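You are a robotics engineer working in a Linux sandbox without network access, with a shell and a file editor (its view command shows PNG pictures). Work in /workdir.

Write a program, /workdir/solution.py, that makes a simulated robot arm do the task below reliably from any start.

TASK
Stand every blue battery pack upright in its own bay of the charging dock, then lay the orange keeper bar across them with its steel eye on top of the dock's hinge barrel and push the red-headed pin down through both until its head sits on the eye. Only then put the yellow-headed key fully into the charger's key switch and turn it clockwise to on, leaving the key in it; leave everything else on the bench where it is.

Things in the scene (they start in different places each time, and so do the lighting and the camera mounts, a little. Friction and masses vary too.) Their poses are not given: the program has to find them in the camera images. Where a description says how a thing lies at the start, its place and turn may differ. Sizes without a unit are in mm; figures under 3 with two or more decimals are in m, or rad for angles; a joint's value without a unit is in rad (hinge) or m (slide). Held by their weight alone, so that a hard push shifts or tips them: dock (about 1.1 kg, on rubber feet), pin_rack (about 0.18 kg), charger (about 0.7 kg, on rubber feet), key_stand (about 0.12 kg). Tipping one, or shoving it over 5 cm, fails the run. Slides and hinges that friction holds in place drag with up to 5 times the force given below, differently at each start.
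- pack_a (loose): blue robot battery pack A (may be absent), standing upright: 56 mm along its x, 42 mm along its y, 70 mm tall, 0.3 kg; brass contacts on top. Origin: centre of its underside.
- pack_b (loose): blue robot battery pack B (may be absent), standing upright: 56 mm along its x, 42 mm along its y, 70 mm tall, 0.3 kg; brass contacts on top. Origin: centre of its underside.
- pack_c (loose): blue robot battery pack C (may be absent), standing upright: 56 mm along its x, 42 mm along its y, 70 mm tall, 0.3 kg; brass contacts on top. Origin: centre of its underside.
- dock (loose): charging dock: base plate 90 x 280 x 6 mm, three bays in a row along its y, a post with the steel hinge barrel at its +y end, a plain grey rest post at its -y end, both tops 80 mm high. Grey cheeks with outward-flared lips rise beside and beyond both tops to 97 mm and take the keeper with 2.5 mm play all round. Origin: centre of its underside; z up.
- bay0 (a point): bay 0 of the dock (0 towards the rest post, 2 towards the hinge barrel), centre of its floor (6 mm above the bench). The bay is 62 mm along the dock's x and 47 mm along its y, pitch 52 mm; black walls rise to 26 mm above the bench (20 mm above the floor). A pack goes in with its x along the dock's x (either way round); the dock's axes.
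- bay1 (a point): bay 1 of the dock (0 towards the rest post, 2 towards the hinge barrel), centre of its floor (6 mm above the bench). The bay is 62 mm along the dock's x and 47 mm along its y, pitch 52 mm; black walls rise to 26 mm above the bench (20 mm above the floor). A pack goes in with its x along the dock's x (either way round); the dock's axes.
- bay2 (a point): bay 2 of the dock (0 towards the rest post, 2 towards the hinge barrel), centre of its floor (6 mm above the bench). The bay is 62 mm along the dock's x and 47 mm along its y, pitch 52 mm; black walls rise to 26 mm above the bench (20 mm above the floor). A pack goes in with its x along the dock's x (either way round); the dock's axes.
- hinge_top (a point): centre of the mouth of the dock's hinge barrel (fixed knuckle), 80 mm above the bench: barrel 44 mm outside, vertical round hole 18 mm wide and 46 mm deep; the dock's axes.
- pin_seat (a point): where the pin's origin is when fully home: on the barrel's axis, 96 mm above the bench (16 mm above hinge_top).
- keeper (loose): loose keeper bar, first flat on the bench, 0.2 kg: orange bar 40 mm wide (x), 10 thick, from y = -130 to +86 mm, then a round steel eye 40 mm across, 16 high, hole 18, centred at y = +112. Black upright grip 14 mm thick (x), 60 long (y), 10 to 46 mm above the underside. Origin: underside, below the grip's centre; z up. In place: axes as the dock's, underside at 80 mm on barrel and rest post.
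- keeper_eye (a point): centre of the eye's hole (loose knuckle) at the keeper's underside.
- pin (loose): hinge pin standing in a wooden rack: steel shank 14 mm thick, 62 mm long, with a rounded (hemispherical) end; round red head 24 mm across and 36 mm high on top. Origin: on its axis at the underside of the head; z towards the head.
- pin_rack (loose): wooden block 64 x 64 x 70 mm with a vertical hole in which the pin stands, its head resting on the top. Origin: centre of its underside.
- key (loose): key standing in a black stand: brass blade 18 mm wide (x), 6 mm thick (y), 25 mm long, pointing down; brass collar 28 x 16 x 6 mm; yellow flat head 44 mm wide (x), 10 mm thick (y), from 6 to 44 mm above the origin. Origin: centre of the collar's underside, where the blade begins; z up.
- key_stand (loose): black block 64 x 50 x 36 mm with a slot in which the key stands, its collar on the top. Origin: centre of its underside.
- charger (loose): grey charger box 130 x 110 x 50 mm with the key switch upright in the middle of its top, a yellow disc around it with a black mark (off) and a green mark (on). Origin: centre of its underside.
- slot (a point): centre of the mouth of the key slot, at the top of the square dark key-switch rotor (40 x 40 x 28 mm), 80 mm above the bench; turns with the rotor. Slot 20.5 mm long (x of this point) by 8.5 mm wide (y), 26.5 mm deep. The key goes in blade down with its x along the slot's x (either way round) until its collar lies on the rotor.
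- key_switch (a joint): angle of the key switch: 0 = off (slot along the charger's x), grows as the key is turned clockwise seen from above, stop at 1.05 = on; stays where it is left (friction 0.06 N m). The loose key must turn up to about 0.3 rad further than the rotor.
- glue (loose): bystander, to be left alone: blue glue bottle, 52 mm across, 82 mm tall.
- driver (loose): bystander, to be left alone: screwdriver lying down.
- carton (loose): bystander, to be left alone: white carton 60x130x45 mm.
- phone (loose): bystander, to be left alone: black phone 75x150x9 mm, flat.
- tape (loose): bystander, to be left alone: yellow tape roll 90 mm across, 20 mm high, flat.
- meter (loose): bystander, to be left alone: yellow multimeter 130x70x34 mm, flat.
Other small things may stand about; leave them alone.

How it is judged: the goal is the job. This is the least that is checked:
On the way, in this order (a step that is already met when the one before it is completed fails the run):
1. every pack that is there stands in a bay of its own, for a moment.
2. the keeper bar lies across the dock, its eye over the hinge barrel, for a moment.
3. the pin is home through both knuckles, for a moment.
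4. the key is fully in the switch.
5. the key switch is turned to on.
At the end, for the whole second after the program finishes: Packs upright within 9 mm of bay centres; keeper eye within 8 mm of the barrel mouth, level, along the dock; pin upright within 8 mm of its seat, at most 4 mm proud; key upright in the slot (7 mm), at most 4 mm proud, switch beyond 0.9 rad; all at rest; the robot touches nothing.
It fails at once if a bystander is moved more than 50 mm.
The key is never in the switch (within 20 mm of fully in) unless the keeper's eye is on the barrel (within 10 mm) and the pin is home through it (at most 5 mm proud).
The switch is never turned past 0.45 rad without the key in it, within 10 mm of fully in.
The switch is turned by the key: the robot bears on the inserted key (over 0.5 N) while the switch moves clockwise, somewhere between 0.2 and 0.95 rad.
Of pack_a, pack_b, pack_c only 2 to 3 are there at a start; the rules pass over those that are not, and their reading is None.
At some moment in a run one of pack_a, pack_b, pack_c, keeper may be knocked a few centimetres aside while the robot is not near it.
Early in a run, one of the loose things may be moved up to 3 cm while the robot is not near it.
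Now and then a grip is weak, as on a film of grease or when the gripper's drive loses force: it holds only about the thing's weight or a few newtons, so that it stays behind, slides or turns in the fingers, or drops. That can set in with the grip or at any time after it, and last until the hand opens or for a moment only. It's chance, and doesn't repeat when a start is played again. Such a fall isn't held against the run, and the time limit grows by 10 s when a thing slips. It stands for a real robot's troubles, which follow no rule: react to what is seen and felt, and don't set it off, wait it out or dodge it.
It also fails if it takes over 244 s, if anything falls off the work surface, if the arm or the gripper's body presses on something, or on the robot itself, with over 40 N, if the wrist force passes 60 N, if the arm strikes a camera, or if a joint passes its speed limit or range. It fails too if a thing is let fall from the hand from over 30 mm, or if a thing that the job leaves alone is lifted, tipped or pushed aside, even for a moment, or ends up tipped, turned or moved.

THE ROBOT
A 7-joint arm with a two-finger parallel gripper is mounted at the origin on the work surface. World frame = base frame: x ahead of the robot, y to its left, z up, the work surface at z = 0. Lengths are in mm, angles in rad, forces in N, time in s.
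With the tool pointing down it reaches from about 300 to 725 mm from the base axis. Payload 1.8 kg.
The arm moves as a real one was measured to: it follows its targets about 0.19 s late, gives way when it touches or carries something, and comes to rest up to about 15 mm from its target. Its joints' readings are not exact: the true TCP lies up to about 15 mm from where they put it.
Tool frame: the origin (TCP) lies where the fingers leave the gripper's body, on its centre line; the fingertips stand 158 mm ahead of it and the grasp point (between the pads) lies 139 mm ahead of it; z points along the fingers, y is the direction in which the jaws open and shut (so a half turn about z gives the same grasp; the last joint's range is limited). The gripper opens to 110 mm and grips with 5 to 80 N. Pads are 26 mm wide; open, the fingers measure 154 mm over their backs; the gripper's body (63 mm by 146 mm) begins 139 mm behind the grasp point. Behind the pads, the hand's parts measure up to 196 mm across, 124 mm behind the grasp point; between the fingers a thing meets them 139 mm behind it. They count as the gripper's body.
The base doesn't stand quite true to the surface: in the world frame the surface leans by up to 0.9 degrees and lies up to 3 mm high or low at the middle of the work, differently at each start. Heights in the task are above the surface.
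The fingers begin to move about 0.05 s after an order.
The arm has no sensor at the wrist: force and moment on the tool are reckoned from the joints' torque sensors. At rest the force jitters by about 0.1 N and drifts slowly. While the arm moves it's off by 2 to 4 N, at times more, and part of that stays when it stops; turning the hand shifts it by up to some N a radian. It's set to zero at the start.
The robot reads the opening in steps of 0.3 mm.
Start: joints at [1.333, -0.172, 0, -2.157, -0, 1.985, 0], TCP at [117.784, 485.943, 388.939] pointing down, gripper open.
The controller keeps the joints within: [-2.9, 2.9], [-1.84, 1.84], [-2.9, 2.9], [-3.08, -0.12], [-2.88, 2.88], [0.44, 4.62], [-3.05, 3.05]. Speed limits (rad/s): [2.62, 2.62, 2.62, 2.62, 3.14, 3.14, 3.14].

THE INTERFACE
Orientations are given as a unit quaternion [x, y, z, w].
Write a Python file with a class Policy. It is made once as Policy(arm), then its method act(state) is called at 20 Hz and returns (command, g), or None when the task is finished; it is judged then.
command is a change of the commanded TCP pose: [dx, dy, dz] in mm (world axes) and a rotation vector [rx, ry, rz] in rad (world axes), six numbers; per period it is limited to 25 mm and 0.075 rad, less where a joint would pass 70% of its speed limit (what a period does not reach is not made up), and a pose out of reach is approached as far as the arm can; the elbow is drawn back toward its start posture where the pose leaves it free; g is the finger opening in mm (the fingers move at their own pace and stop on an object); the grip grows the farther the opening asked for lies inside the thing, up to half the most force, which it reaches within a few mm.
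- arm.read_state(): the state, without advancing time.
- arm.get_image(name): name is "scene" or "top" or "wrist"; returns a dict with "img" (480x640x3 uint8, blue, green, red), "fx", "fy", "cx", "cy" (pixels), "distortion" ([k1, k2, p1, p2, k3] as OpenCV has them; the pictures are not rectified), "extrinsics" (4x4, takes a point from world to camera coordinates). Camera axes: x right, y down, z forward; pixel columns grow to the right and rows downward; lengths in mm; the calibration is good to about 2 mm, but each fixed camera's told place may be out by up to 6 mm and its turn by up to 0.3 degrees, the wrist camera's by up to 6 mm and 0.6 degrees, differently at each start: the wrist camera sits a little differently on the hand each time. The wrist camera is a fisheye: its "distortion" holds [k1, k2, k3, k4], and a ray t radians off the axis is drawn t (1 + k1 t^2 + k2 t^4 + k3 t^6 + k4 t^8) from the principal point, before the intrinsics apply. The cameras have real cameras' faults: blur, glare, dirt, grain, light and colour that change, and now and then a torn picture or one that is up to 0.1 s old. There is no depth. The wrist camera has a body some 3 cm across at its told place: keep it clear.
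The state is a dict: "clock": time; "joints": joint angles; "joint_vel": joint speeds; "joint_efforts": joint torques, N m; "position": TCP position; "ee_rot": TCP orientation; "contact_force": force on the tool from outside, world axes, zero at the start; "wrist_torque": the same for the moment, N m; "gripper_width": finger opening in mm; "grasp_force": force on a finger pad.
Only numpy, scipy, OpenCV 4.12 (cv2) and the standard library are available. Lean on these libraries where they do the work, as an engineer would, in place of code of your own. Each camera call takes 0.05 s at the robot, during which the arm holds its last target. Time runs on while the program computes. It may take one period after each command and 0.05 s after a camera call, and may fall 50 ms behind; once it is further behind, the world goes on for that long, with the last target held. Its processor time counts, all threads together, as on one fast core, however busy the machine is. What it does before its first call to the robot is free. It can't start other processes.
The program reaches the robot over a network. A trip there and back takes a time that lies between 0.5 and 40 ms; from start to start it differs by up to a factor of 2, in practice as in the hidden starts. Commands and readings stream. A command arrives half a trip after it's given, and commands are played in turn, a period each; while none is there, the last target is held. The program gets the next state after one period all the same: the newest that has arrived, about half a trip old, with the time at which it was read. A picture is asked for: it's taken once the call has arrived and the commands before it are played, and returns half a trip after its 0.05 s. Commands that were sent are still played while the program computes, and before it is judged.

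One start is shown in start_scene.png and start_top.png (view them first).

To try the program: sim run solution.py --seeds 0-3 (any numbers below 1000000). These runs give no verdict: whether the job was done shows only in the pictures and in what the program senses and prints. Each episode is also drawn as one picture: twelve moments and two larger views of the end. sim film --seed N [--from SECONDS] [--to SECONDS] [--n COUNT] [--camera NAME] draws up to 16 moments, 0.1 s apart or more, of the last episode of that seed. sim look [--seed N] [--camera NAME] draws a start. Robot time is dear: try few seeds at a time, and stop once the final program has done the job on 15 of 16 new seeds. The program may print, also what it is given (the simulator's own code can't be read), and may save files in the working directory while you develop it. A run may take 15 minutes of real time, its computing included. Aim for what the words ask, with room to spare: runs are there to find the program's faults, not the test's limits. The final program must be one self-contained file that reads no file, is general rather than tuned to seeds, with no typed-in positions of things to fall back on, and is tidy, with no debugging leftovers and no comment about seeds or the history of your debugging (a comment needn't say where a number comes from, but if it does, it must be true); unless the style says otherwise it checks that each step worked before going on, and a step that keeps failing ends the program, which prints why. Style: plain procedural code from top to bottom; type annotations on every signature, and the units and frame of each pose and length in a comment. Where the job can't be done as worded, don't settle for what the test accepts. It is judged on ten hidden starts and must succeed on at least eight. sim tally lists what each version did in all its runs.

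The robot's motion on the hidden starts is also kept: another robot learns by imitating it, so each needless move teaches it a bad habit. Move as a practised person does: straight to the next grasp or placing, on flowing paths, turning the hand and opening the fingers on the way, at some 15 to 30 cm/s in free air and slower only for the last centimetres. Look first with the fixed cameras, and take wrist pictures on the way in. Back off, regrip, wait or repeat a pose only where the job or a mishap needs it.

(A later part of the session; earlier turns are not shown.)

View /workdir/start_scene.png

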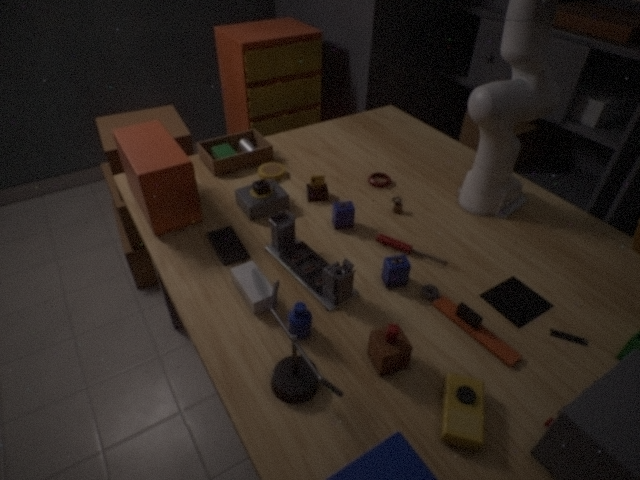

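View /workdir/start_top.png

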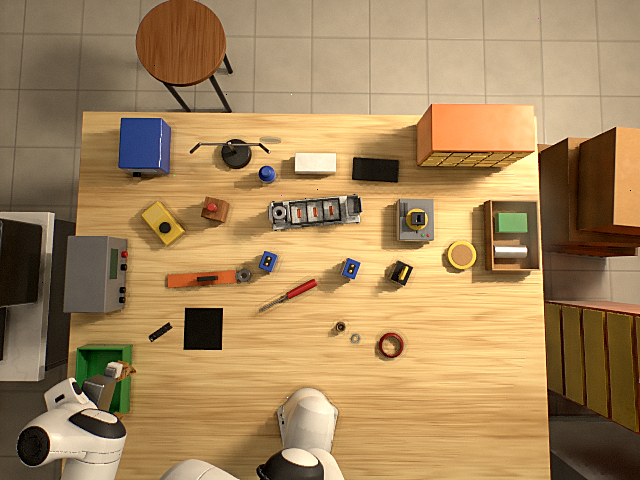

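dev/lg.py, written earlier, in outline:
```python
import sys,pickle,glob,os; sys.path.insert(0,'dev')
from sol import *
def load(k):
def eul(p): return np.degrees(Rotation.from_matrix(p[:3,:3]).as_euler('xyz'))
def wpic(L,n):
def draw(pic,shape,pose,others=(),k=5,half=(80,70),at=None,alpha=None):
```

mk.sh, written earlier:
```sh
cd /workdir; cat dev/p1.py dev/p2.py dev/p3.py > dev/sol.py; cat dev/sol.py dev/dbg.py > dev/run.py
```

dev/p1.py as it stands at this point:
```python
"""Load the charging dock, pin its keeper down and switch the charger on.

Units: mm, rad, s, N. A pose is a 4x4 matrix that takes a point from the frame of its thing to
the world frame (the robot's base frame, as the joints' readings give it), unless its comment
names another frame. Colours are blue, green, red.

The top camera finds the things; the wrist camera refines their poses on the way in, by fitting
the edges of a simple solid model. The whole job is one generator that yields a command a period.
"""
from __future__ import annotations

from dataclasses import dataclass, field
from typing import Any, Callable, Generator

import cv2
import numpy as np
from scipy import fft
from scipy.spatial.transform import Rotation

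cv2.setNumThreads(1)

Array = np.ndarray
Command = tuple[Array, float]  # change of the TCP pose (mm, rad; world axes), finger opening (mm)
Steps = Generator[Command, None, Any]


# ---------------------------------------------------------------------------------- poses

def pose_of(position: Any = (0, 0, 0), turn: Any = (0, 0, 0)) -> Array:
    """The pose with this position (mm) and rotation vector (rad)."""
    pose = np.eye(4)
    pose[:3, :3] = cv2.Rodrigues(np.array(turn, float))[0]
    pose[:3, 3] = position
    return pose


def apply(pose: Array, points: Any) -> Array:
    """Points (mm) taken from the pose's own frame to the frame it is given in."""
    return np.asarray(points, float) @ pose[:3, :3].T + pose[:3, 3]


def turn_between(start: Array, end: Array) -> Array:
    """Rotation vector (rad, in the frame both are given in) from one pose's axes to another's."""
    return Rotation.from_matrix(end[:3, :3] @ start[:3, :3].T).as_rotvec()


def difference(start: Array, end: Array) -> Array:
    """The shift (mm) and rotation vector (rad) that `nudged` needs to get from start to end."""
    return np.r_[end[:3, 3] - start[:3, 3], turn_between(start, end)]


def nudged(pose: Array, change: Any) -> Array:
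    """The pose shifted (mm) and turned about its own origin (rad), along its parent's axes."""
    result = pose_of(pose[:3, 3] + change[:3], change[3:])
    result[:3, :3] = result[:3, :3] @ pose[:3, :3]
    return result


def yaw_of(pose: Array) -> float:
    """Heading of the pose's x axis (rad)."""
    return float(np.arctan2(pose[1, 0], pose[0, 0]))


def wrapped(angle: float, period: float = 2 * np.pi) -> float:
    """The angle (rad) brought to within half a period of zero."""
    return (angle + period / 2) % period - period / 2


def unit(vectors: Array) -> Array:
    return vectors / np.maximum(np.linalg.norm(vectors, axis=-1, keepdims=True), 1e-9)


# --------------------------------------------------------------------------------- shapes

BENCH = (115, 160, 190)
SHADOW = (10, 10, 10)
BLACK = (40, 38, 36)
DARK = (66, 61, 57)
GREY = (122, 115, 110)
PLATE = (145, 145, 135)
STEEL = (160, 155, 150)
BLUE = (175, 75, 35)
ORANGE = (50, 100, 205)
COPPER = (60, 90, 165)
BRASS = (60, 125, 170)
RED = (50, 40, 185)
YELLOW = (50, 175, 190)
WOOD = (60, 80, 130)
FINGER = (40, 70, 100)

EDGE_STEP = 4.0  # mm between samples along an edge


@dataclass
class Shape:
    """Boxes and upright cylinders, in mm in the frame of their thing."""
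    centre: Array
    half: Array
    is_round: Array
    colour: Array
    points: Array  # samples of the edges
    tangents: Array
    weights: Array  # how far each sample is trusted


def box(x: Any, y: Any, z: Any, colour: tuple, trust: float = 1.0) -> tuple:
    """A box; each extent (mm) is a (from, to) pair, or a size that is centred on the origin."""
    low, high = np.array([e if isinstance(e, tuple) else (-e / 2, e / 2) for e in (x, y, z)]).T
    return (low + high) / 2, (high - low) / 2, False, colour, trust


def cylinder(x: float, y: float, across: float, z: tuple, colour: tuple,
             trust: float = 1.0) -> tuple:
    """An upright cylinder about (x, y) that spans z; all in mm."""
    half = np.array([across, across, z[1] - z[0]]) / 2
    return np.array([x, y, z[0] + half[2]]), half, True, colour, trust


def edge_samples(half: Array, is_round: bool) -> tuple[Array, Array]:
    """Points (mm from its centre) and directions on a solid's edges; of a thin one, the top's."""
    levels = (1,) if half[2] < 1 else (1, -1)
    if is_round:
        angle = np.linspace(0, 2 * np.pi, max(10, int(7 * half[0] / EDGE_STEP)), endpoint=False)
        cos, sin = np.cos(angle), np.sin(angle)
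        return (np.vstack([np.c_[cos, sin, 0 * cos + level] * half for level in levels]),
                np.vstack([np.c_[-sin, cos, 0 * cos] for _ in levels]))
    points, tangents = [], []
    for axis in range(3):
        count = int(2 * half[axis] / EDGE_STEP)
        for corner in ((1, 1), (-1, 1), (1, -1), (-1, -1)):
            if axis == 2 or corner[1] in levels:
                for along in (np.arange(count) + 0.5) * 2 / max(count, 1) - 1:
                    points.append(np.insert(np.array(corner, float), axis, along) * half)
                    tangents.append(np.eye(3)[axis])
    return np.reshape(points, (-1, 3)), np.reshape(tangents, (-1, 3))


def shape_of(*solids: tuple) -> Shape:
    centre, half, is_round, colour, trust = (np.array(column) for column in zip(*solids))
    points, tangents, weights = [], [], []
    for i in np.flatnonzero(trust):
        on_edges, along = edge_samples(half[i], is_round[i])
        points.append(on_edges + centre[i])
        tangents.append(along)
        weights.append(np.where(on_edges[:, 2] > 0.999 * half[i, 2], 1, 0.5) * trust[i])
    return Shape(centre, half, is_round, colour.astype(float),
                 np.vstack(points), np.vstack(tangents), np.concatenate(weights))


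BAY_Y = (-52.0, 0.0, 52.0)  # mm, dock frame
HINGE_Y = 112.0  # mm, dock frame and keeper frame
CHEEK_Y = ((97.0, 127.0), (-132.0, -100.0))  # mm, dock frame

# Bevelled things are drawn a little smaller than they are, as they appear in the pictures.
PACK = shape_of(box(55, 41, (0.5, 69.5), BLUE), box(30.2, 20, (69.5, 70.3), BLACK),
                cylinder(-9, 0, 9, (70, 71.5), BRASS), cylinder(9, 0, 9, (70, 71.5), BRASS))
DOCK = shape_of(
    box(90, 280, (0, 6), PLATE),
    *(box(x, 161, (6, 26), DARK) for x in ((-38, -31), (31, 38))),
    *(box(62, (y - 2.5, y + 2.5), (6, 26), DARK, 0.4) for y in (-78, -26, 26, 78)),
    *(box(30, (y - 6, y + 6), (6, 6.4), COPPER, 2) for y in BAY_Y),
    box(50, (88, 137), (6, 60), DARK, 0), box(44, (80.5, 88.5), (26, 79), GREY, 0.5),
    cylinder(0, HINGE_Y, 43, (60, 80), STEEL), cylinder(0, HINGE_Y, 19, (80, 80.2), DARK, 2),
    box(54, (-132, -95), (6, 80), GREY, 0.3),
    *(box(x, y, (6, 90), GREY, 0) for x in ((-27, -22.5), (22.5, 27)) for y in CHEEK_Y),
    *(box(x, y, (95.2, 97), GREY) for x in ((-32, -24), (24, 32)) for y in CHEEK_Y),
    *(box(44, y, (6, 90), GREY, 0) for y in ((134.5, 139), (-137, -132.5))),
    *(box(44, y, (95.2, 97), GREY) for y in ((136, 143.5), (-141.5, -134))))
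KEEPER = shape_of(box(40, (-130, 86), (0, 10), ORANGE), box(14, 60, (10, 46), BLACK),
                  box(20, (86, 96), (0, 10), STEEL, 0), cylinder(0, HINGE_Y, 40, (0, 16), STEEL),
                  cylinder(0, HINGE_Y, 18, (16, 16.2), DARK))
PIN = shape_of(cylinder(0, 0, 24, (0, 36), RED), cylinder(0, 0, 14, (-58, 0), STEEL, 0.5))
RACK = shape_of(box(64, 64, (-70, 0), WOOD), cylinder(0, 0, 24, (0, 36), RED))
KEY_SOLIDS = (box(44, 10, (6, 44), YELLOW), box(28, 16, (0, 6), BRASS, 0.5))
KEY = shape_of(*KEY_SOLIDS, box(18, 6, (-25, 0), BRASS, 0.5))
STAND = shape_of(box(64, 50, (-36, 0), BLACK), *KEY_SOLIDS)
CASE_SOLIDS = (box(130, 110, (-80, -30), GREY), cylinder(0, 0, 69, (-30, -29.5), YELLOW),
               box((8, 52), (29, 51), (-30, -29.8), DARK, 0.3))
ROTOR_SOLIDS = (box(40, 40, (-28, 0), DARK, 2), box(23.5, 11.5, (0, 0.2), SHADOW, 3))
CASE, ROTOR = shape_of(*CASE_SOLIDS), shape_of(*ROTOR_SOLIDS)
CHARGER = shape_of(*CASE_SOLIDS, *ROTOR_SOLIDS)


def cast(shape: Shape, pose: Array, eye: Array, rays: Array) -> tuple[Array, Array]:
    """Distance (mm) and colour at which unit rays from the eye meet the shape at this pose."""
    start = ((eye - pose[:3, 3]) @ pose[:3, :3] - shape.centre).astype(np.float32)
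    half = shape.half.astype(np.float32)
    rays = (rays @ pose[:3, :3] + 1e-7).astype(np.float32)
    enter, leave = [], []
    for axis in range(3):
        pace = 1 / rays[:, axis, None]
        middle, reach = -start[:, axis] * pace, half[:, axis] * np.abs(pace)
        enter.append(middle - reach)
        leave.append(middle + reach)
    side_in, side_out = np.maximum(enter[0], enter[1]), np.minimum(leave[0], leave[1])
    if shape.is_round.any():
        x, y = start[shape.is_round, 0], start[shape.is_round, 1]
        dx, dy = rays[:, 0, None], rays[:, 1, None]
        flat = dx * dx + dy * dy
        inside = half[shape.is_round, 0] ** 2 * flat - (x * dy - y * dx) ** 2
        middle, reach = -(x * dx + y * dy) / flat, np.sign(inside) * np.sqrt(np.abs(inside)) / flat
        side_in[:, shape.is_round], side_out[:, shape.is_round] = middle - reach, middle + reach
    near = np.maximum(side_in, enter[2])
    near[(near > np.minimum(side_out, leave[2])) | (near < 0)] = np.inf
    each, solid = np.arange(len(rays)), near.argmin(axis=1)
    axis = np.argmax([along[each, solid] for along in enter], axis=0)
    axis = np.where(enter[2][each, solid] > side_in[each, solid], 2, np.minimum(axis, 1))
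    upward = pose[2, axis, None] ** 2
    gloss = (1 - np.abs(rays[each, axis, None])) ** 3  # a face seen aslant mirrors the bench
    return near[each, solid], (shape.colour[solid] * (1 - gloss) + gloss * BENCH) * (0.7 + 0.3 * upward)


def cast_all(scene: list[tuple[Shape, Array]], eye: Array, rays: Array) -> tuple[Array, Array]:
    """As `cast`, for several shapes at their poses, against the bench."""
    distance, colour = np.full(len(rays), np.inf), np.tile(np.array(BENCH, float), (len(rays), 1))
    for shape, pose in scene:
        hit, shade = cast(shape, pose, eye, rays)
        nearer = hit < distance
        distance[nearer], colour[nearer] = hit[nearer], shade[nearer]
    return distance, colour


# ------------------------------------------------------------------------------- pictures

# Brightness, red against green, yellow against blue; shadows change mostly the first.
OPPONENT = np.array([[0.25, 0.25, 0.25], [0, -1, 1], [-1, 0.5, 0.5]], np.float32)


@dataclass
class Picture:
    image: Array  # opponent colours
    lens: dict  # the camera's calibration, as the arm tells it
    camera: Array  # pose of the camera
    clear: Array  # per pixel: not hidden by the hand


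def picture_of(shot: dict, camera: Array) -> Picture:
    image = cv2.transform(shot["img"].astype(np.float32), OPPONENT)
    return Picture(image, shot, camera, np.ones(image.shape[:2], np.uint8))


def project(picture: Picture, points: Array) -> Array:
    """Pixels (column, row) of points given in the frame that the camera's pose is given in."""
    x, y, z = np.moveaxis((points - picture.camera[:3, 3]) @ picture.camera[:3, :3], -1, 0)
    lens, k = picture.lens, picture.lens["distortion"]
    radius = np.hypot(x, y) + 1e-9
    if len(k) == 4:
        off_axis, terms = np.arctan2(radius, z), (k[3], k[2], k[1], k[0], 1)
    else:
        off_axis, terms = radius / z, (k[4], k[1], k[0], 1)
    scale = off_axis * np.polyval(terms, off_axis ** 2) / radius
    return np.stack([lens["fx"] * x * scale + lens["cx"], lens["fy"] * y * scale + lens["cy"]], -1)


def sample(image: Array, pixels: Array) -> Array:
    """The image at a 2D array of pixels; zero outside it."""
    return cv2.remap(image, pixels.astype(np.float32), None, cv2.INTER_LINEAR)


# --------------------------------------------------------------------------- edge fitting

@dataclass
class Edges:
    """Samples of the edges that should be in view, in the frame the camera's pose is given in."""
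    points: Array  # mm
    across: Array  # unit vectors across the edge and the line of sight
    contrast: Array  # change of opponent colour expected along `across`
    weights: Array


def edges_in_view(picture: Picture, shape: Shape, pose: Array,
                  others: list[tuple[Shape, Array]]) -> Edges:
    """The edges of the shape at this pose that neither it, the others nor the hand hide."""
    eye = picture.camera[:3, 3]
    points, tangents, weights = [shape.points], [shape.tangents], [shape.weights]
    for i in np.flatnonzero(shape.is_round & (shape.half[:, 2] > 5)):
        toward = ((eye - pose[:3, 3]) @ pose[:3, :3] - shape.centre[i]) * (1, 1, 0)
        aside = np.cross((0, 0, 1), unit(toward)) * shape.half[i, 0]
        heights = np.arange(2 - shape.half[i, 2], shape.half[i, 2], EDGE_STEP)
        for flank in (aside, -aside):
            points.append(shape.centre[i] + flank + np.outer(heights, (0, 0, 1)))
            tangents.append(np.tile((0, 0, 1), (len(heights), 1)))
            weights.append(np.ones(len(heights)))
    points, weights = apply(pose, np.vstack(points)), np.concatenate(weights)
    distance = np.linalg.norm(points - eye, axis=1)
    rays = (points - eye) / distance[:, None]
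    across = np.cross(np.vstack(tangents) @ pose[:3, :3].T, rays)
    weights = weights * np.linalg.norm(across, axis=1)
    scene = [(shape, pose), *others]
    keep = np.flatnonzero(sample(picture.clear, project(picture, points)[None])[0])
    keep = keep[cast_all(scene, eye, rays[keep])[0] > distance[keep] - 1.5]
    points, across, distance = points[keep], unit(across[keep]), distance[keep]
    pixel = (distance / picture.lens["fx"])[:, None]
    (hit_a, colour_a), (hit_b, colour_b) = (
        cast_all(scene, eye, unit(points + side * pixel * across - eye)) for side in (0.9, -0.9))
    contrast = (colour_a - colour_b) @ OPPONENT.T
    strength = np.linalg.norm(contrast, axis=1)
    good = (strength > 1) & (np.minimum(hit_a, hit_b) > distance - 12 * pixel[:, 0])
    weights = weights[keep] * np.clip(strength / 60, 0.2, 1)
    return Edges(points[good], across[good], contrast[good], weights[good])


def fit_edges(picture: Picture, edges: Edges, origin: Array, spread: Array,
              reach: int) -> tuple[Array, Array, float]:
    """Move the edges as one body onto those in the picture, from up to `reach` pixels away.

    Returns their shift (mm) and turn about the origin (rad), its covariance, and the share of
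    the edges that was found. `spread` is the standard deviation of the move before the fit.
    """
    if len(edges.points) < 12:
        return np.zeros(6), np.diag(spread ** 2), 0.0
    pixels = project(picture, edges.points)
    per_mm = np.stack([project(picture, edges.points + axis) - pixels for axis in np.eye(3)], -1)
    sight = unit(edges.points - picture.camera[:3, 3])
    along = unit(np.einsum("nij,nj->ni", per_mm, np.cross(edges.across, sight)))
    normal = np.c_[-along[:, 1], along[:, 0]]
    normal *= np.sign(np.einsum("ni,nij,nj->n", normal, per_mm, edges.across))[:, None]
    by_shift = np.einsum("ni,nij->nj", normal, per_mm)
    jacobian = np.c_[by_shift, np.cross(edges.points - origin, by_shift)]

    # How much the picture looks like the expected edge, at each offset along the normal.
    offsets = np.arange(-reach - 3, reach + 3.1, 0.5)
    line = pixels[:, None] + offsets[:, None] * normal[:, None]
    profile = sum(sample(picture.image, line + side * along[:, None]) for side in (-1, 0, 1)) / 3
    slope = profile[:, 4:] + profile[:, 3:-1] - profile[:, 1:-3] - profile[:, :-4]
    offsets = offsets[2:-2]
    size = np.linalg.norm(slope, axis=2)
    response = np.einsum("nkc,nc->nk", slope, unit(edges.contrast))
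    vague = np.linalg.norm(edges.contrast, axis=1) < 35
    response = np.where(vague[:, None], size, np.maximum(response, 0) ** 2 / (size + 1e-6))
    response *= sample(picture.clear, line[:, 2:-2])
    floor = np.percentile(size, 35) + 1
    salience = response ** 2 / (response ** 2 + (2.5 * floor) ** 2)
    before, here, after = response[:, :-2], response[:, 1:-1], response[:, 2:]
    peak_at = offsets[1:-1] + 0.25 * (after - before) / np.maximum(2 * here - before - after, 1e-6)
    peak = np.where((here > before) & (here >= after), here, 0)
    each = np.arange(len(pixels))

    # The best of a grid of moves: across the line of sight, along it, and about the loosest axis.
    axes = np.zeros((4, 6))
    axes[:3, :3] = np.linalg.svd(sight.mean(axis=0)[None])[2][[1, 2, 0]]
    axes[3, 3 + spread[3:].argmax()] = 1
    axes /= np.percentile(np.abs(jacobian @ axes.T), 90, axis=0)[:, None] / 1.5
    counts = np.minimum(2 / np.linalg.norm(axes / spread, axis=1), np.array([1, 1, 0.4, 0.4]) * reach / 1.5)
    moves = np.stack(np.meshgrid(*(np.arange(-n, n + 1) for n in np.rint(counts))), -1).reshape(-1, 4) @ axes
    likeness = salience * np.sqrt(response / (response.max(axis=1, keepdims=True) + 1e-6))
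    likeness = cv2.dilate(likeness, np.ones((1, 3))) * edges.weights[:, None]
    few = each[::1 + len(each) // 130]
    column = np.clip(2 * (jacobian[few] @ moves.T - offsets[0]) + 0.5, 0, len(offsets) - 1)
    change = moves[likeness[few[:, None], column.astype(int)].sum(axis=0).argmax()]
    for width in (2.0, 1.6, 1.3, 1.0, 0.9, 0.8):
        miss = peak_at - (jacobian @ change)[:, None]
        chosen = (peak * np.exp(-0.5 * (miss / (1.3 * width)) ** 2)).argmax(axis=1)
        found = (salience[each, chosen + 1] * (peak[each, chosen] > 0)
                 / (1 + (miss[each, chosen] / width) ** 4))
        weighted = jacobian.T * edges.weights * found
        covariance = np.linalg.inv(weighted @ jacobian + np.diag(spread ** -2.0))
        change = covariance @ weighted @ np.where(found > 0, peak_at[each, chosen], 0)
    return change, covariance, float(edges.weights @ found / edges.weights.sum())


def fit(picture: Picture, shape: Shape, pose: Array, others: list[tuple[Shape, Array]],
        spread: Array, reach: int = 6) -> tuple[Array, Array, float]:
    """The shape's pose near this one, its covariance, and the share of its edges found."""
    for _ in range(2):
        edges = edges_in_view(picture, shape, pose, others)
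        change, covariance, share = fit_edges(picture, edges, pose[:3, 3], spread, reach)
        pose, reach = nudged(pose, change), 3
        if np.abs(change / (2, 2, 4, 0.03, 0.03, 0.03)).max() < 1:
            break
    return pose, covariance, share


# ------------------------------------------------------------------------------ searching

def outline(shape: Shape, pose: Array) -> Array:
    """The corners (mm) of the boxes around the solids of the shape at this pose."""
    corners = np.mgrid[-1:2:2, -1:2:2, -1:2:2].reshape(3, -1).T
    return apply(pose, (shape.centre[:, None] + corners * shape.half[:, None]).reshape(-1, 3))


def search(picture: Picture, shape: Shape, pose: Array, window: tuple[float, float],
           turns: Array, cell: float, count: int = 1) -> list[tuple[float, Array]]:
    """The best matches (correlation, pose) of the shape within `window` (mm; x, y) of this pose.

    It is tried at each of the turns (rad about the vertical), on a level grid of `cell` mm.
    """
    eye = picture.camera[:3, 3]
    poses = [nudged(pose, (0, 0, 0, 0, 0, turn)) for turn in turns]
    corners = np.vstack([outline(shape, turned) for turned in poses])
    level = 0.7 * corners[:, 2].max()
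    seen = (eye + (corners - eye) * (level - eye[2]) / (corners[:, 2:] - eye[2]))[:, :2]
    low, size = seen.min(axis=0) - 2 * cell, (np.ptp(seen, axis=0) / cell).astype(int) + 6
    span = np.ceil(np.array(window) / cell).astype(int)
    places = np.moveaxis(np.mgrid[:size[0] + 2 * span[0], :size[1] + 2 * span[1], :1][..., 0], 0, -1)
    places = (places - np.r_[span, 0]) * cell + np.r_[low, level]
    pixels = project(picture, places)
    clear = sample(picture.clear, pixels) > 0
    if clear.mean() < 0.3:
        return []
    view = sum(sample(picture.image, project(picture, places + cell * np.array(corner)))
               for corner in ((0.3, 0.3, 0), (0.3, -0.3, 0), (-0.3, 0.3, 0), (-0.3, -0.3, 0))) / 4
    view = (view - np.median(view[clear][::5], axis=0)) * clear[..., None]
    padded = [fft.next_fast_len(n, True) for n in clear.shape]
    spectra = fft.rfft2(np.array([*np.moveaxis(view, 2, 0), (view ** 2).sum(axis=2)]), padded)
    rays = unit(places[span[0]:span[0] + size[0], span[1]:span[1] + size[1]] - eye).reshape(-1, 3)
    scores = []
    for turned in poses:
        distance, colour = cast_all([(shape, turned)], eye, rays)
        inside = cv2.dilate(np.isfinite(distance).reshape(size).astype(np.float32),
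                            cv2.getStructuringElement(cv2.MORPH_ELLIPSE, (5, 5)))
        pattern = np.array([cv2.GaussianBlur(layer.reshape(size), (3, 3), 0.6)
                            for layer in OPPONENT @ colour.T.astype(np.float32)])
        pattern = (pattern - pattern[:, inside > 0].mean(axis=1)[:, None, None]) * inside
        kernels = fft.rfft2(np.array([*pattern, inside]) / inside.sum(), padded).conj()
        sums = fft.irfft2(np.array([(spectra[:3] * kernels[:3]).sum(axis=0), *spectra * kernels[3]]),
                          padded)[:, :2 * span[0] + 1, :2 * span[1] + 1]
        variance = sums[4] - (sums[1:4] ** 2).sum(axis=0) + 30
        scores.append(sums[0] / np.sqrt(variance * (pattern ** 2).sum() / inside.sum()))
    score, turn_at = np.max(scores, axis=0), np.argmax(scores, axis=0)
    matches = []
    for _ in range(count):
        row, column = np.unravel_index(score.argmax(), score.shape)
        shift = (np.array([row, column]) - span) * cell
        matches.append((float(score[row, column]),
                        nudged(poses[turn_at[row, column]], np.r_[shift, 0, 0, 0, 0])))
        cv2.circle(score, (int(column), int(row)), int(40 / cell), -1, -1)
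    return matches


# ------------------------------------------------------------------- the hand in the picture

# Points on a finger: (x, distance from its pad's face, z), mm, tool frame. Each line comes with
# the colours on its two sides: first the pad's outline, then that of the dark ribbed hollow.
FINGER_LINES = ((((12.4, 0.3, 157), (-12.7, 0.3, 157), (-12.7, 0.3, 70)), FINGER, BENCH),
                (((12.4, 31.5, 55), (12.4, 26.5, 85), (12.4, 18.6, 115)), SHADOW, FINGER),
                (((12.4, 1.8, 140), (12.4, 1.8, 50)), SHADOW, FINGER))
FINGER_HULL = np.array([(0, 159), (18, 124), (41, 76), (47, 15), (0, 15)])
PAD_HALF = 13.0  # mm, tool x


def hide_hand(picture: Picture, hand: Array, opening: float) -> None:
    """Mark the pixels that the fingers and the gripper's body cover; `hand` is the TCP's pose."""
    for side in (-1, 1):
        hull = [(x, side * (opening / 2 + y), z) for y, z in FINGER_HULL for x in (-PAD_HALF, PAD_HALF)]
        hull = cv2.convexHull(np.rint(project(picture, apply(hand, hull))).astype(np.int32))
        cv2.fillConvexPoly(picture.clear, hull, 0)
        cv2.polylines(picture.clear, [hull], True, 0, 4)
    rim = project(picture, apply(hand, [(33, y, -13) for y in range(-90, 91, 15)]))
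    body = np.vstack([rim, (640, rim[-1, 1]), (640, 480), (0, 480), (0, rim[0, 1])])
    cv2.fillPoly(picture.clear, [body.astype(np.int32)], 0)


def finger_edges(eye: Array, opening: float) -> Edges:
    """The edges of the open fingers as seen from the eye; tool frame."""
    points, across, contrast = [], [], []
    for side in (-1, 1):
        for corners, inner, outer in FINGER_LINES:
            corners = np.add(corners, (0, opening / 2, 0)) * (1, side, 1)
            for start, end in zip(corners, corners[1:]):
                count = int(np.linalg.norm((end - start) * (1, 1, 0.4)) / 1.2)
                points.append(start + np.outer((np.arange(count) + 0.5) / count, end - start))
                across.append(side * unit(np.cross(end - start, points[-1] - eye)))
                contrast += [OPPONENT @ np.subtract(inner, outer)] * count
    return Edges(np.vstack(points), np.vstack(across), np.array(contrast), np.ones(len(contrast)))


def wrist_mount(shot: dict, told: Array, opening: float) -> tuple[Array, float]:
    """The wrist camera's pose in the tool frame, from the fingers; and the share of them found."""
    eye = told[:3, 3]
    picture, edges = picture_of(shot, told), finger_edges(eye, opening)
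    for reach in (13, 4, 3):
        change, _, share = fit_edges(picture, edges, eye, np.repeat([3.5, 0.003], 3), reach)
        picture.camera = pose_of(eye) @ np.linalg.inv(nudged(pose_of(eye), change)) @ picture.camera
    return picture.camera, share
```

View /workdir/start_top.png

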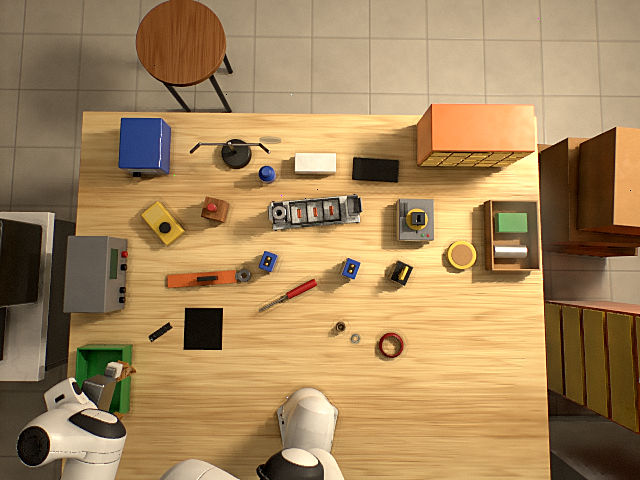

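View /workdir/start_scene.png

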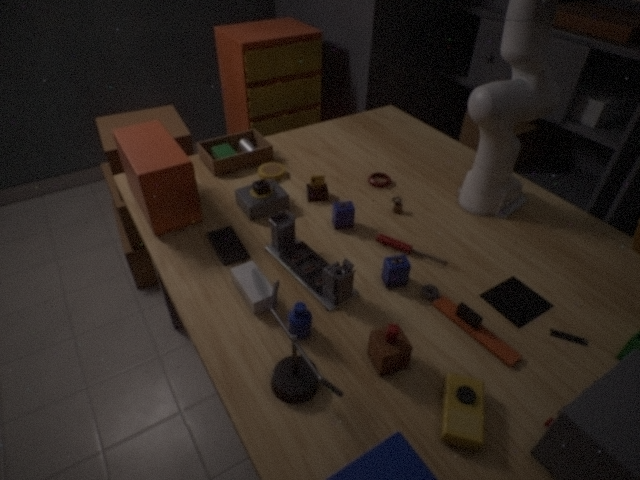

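```bash
cd /workdir && export OMP_NUM_THREADS=1 OPENBLAS_NUM_THREADS=1 && cat > dev/t9.py <<'E'
from lg import *
ims=[]
for f in sorted(glob.glob('data/start_*.pkl')):
    d=pickle.load(open(f,'rb')); ims.append(d['top'][0]['img'][110:370,110:510])
tile(ims,4,'pics/a.png')
L=load('96390'); print(L['mount'],[ (i,n) for i,(n,k,s) in enumerate(L['shots'])][-3:])
tile([L['shots'][i][2]['img'] for i in (0,2,4,5,7,8,-9,-6,-4)],3,'pics/b.png')
E
python3 dev/t9.py
```

View /workdir/pics/a.png

View /workdir/pics/b.png

```text
[[  0.   -1.   -0.2  73.3]
 [  1.    0.   -0.   16.5]
 [  0.   -0.2   1.  -65.7]
 [  0.    0.    0.    1. ]] [(40, 'wrist'), (41, 'wrist'), (42, 'wrist')]
```

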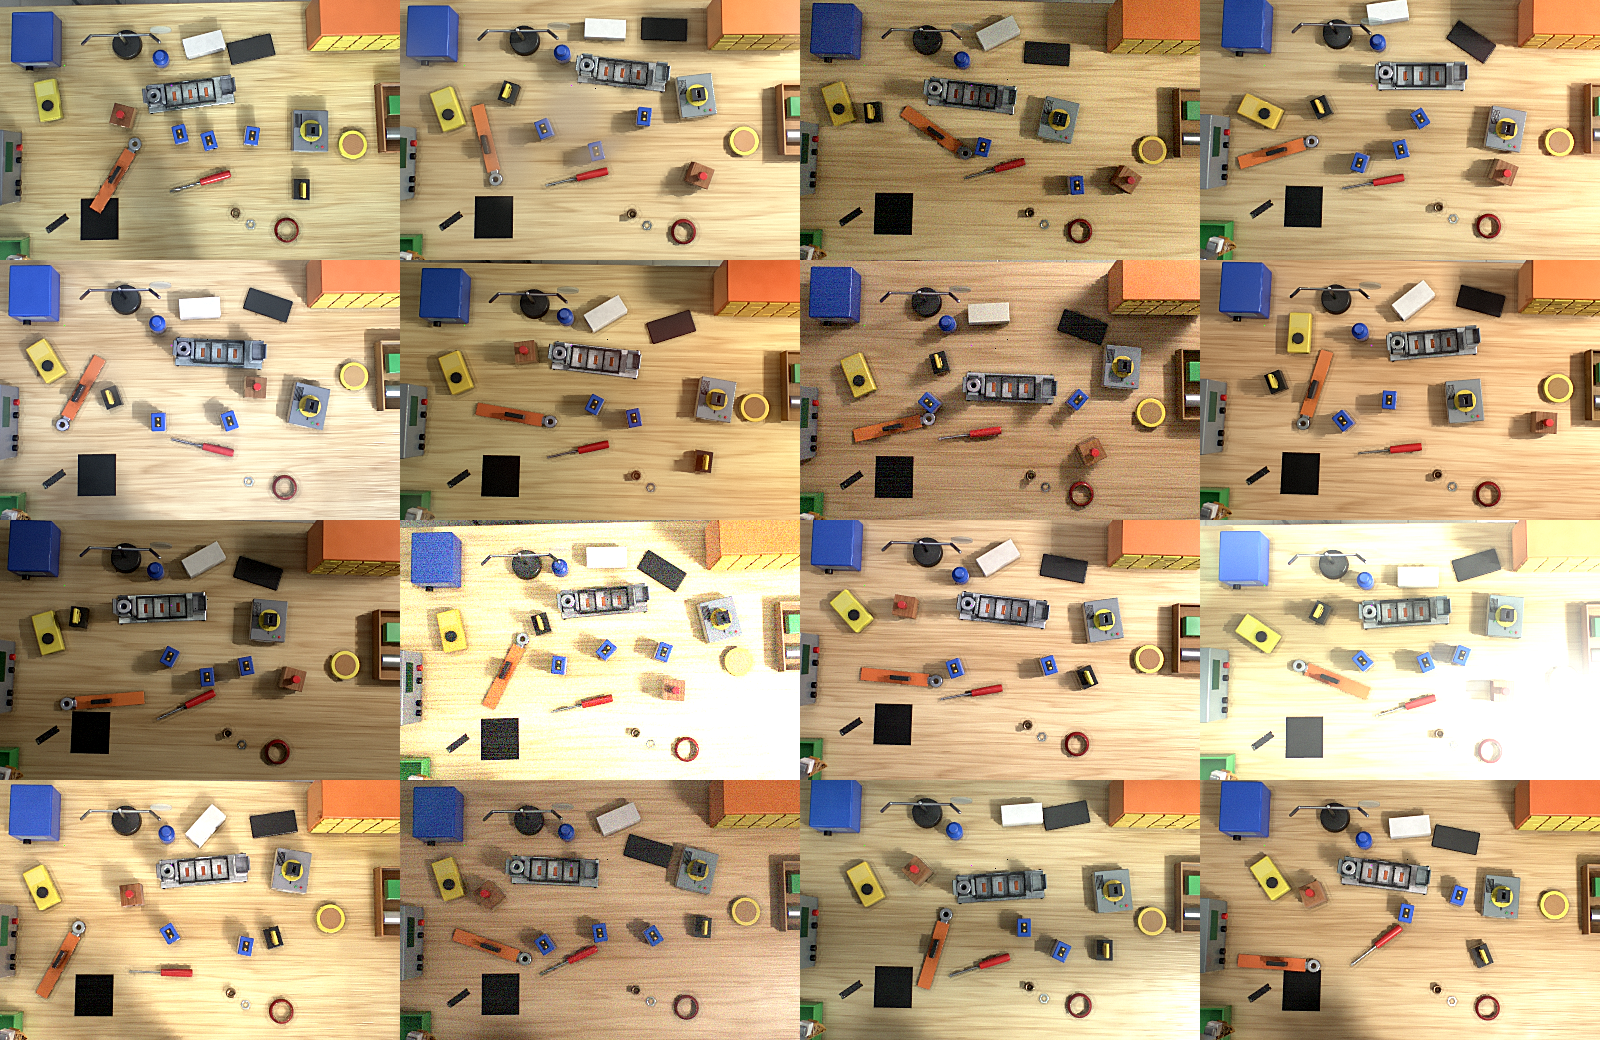

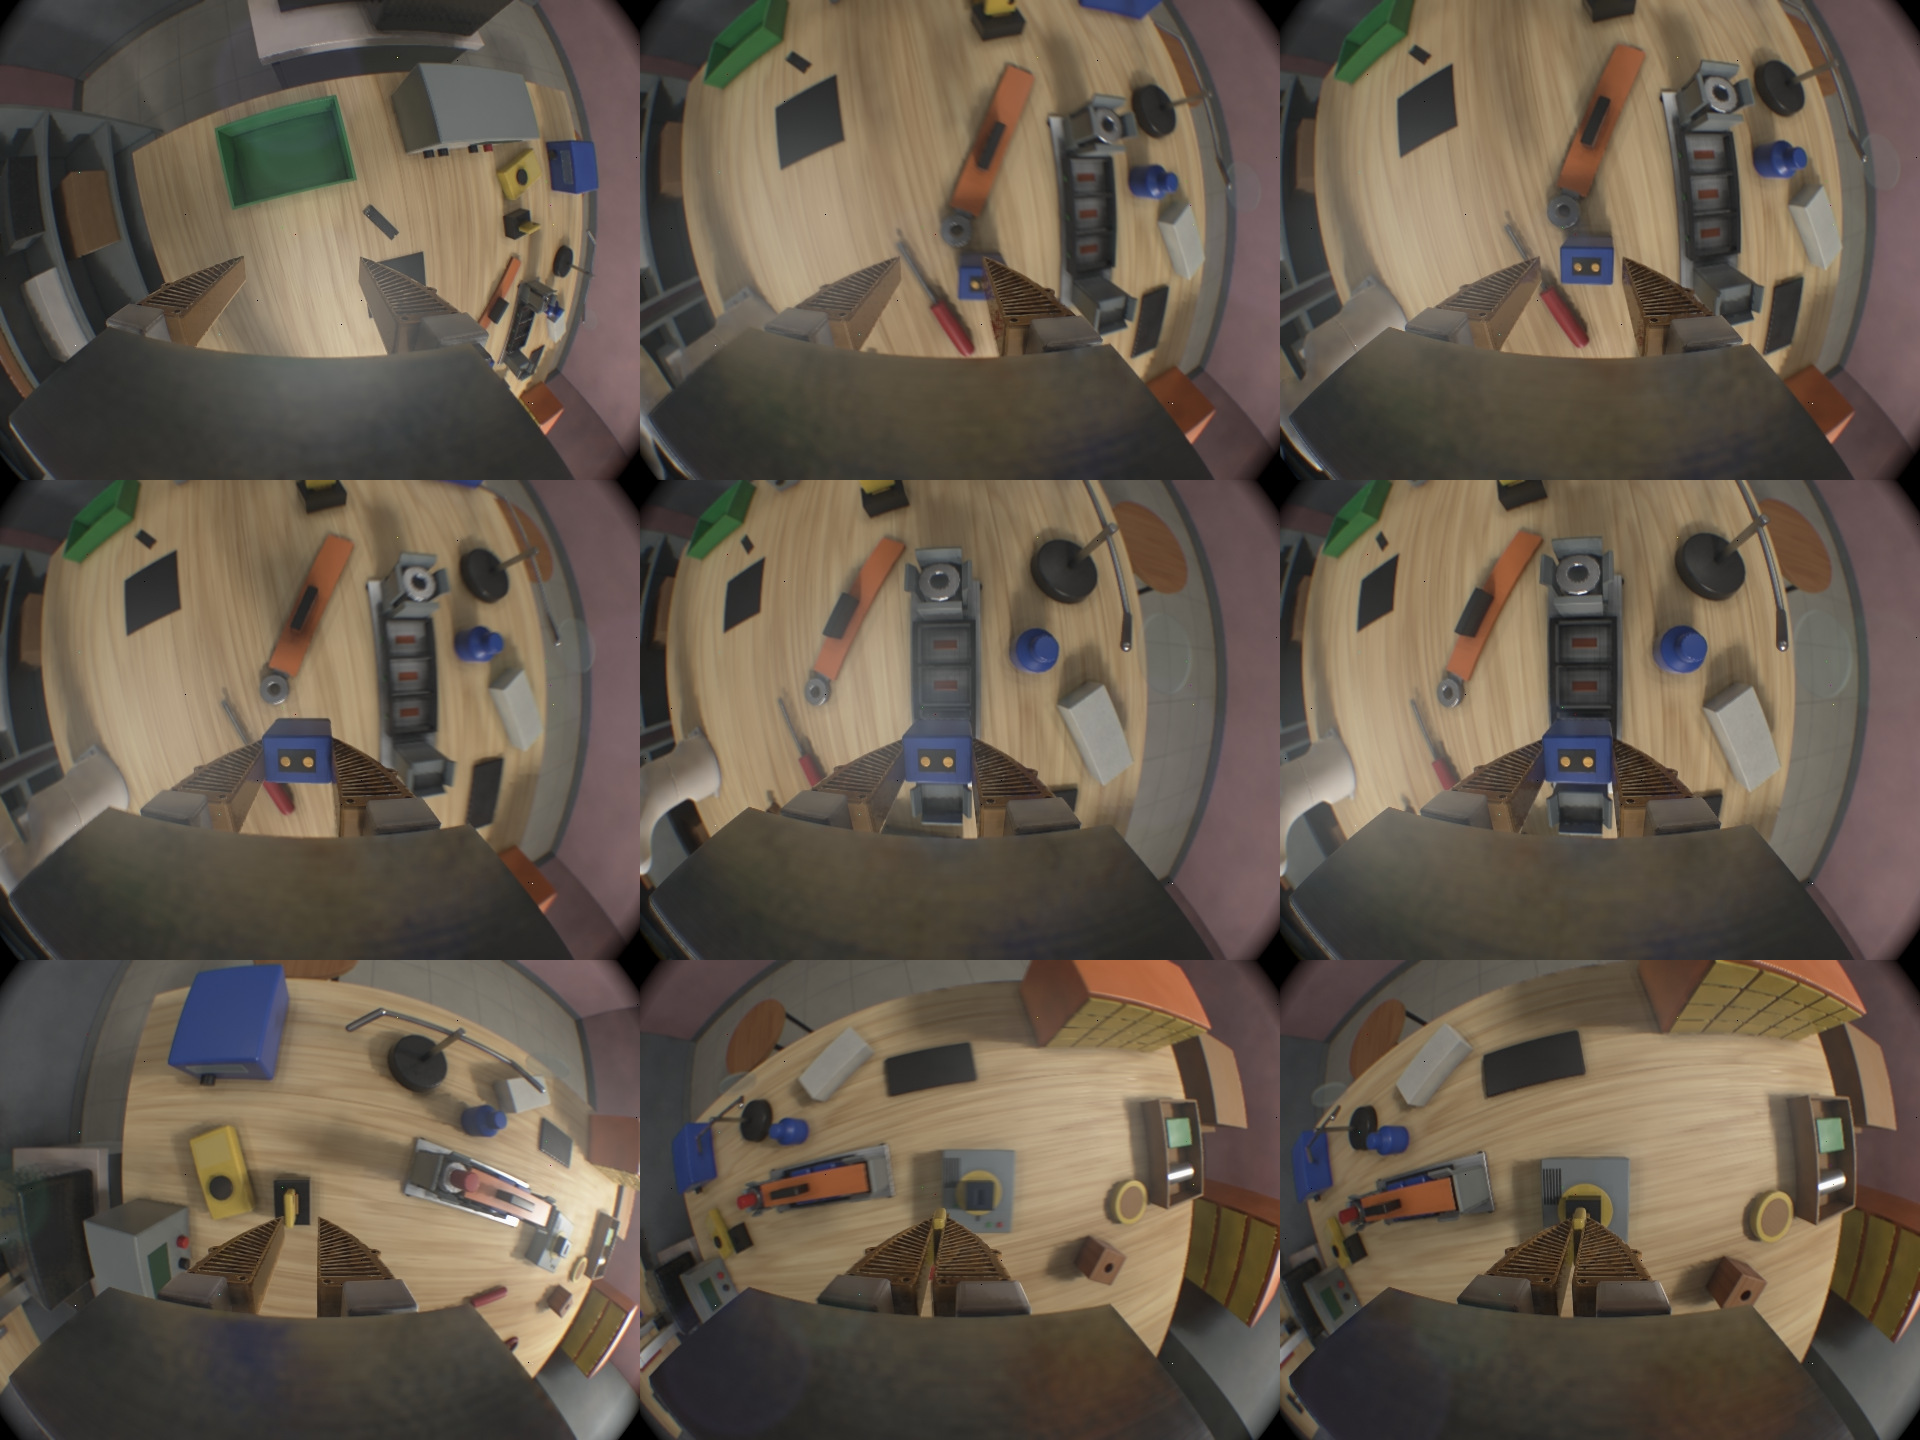

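```bash
cd /workdir && export OMP_NUM_THREADS=1 OPENBLAS_NUM_THREADS=1 && python3 - <<'E'
s=open('dev/p1.py').read()
a=s.index("    view = (view - np.median"); b=s.index("    score, turn_at =")
s=s[:a]+'''    view = np.moveaxis(view - np.median(view[clear][::5], axis=0), 2, 0) * clear
    padded = [fft.next_fast_len(n, True) for n in clear.shape]
    spectra = fft.rfft2(np.array([*view, (view ** 2).sum(axis=0), clear], np.float32), padded)
    rays = unit(places[span[0]:span[0] + size[0], span[1]:span[1] + size[1]] - eye).reshape(-1, 3)
    scores = []
    for turned in poses:
        distance, colour = cast_all([(shape, turned)], eye, rays)
        inside = cv2.dilate(np.isfinite(distance).reshape(size).astype(np.float32),
                            cv2.getStructuringElement(cv2.MORPH_ELLIPSE, (5, 5)))
        pattern = np.array([cv2.GaussianBlur(layer.reshape(size), (3, 3), 0.6)
                            for layer in OPPONENT @ colour.T.astype(np.float32)])
        pattern = (pattern - pattern[:, inside > 0].mean(axis=1)[:, None, None]) * inside
        layers = np.array([*pattern, (pattern ** 2).sum(axis=0), inside]) / inside.sum()
        kernels = fft.rfft2(layers, padded).conj()
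        # Correlation over the clear cells only, marked down where few of them are.
        products = [*spectra[:4] * kernels[4], *spectra[4] * kernels, (spectra * kernels)[:3].sum(axis=0)]
        sums = fft.irfft2(np.array(products), padded)[:, :2 * span[0] + 1, :2 * span[1] + 1]
        shown, means = np.clip(sums[8], 0.2, 1), sums / np.clip(sums[8], 0.2, 1)
        variances = (means[3] - (means[:3] ** 2).sum(axis=0), means[7] - (means[4:7] ** 2).sum(axis=0))
        covariance = means[9] - (means[:3] * means[4:7]).sum(axis=0)
        scores.append(covariance / np.sqrt(np.prod(np.abs(variances) + 30, axis=0)) * shown ** 0.25)
'''+s[b:]
open('dev/p1.py','w').write(s)
E
sh dev/mk.sh; cat > dev/t9.py <<'E'
from lg import *
import time
np.set_printoptions(precision=2)
S=[Thing('pack',PACK,0,np.pi),Thing("dock", DOCK, 0, 2 * np.pi), Thing("keeper", KEEPER, 0, 2 * np.pi),Thing("pin", RACK, 70, np.pi / 2), Thing("key", STAND, 36, np.pi),Thing("charger", CHARGER, 80, 2 * np.pi)]
for t in S: t.pose[2,3]=t.height
reach = [(470, y, 290, 195) for y in (-380, 0, 380)]
for f in sorted(glob.glob('data/start_*.pkl')):
    d=pickle.load(open(f,'rb')); pic,ps=[picture_of(d[k][0],np.linalg.inv(d[k][0]['extrinsics'])) for k in('top','scene')]
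    t0=time.process_time(); R=[survey(pic,t,reach,4 if t.name=='pack' else 3) for t in S]; t0=time.process_time()-t0
    m=survey(ps,S[0],reach,5)
    print(f[11:14],'%.2f'%t0,' | '.join(' '.join('%.2f'%s for s,p in r[:4 if i==0 else 2]) for i,r in enumerate(R)),'  scene',' '.join('%.2f%s'%(a,'*' if min(np.linalg.norm((b-q)[:2,3]) for w,q in R[0] if w>1.15)<25 else '') for a,b in m))
E
python3 dev/t9.py
```

```text
000 1.28 1.81 1.79 1.74 0.82 | 1.27 0.78 | 1.47 0.63 | 1.58 0.90 | 1.64 0.83 | 1.64 0.64   scene 0.84* 0.81* 0.78* 0.45
001 1.18 1.82 1.72 1.59 0.70 | 1.35 0.78 | 1.49 0.70 | 1.32 0.74 | 1.53 0.81 | 1.48 0.66   scene 1.00* 0.88* 0.81* 0.55 0.41
002 1.19 1.76 1.71 0.71 0.65 | 1.25 0.93 | 1.41 0.59 | 1.07 0.70 | 1.51 0.81 | 1.48 0.70   scene 0.76* 0.67* 0.59 0.46
003 1.62 1.82 1.80 1.66 0.50 | 1.47 1.01 | 1.63 1.20 | 1.32 0.78 | 1.46 0.84 | 1.39 0.69   scene 0.89* 0.88* 0.82* 0.57* 0.47
004 1.24 1.83 1.77 0.68 0.64 | 1.25 0.83 | 1.68 1.06 | 1.50 0.87 | 1.48 0.77 | 1.54 0.71   scene 0.80* 0.56 0.53* 0.49 0.46
005 1.19 1.79 1.79 0.77 0.63 | 1.32 0.96 | 1.75 1.20 | 1.25 0.88 | 1.45 0.84 | 1.41 0.67   scene 0.76* 0.75* 0.48 0.39
006 1.22 1.69 1.52 0.72 0.64 | 1.17 0.54 | 1.24 0.75 | 1.10 0.72 | 1.35 0.77 | 1.14 0.68   scene 0.89* 0.57* 0.50 0.46
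007 1.19 1.78 1.73 0.72 | 1.39 1.01 | 1.57 0.63 | 1.47 0.84 | 1.55 0.81 | 1.62 0.70   scene 0.79* 0.78* 0.49 0.45
008 1.18 1.78 1.75 1.72 0.69 | 1.28 0.93 | 1.58 0.68 | 1.32 0.69 | 1.48 0.84 | 1.47 0.73   scene 0.86* 0.80* 0.77*
009 1.20 1.66 1.61 1.61 | 0.96 0.66 | 1.29 0.86 | 0.90 0.65 | 1.44 0.76 | 1.11 0.53   scene 0.92* 0.80* 0.74* 0.53
010 1.19 1.83 1.71 0.71 0.59 | 1.35 1.00 | 1.70 1.22 | 1.27 0.84 | 1.44 0.87 | 1.54 0.67   scene 0.87* 0.66* 0.55 0.52
011 1.28 1.78 1.77 1.65 0.81 | 1.40 0.93 | 1.55 1.16 | 0.68 0.67 | 1.35 0.81 | 1.39 0.60   scene 0.91* 0.77* 0.73* 0.58
012 1.52 1.86 1.80 0.81 0.57 | 1.30 0.91 | 1.54 1.04 | 1.53 0.80 | 1.54 0.75 | 1.47 0.70   scene 0.65* 0.59* 0.46 0.39 0.38
013 1.53 1.79 1.77 1.71 | 1.24 0.58 | 1.48 1.04 | 1.07 0.64 | 1.37 0.81 | 1.32 0.67   scene 0.97* 0.84* 0.63*
014 1.46 1.78 1.74 0.79 | 1.28 0.85 | 1.57 0.56 | 1.08 0.83 | 1.54 0.85 | 1.49 0.70   scene 0.82* 0.69* 0.48 0.44
015 1.24 1.75 1.73 0.78 0.70 | 1.36 0.87 | 1.44 1.09 | 1.12 0.70 | 1.31 0.81 | 1.50 0.66   scene 0.64* 0.59* 0.48 0.40
```

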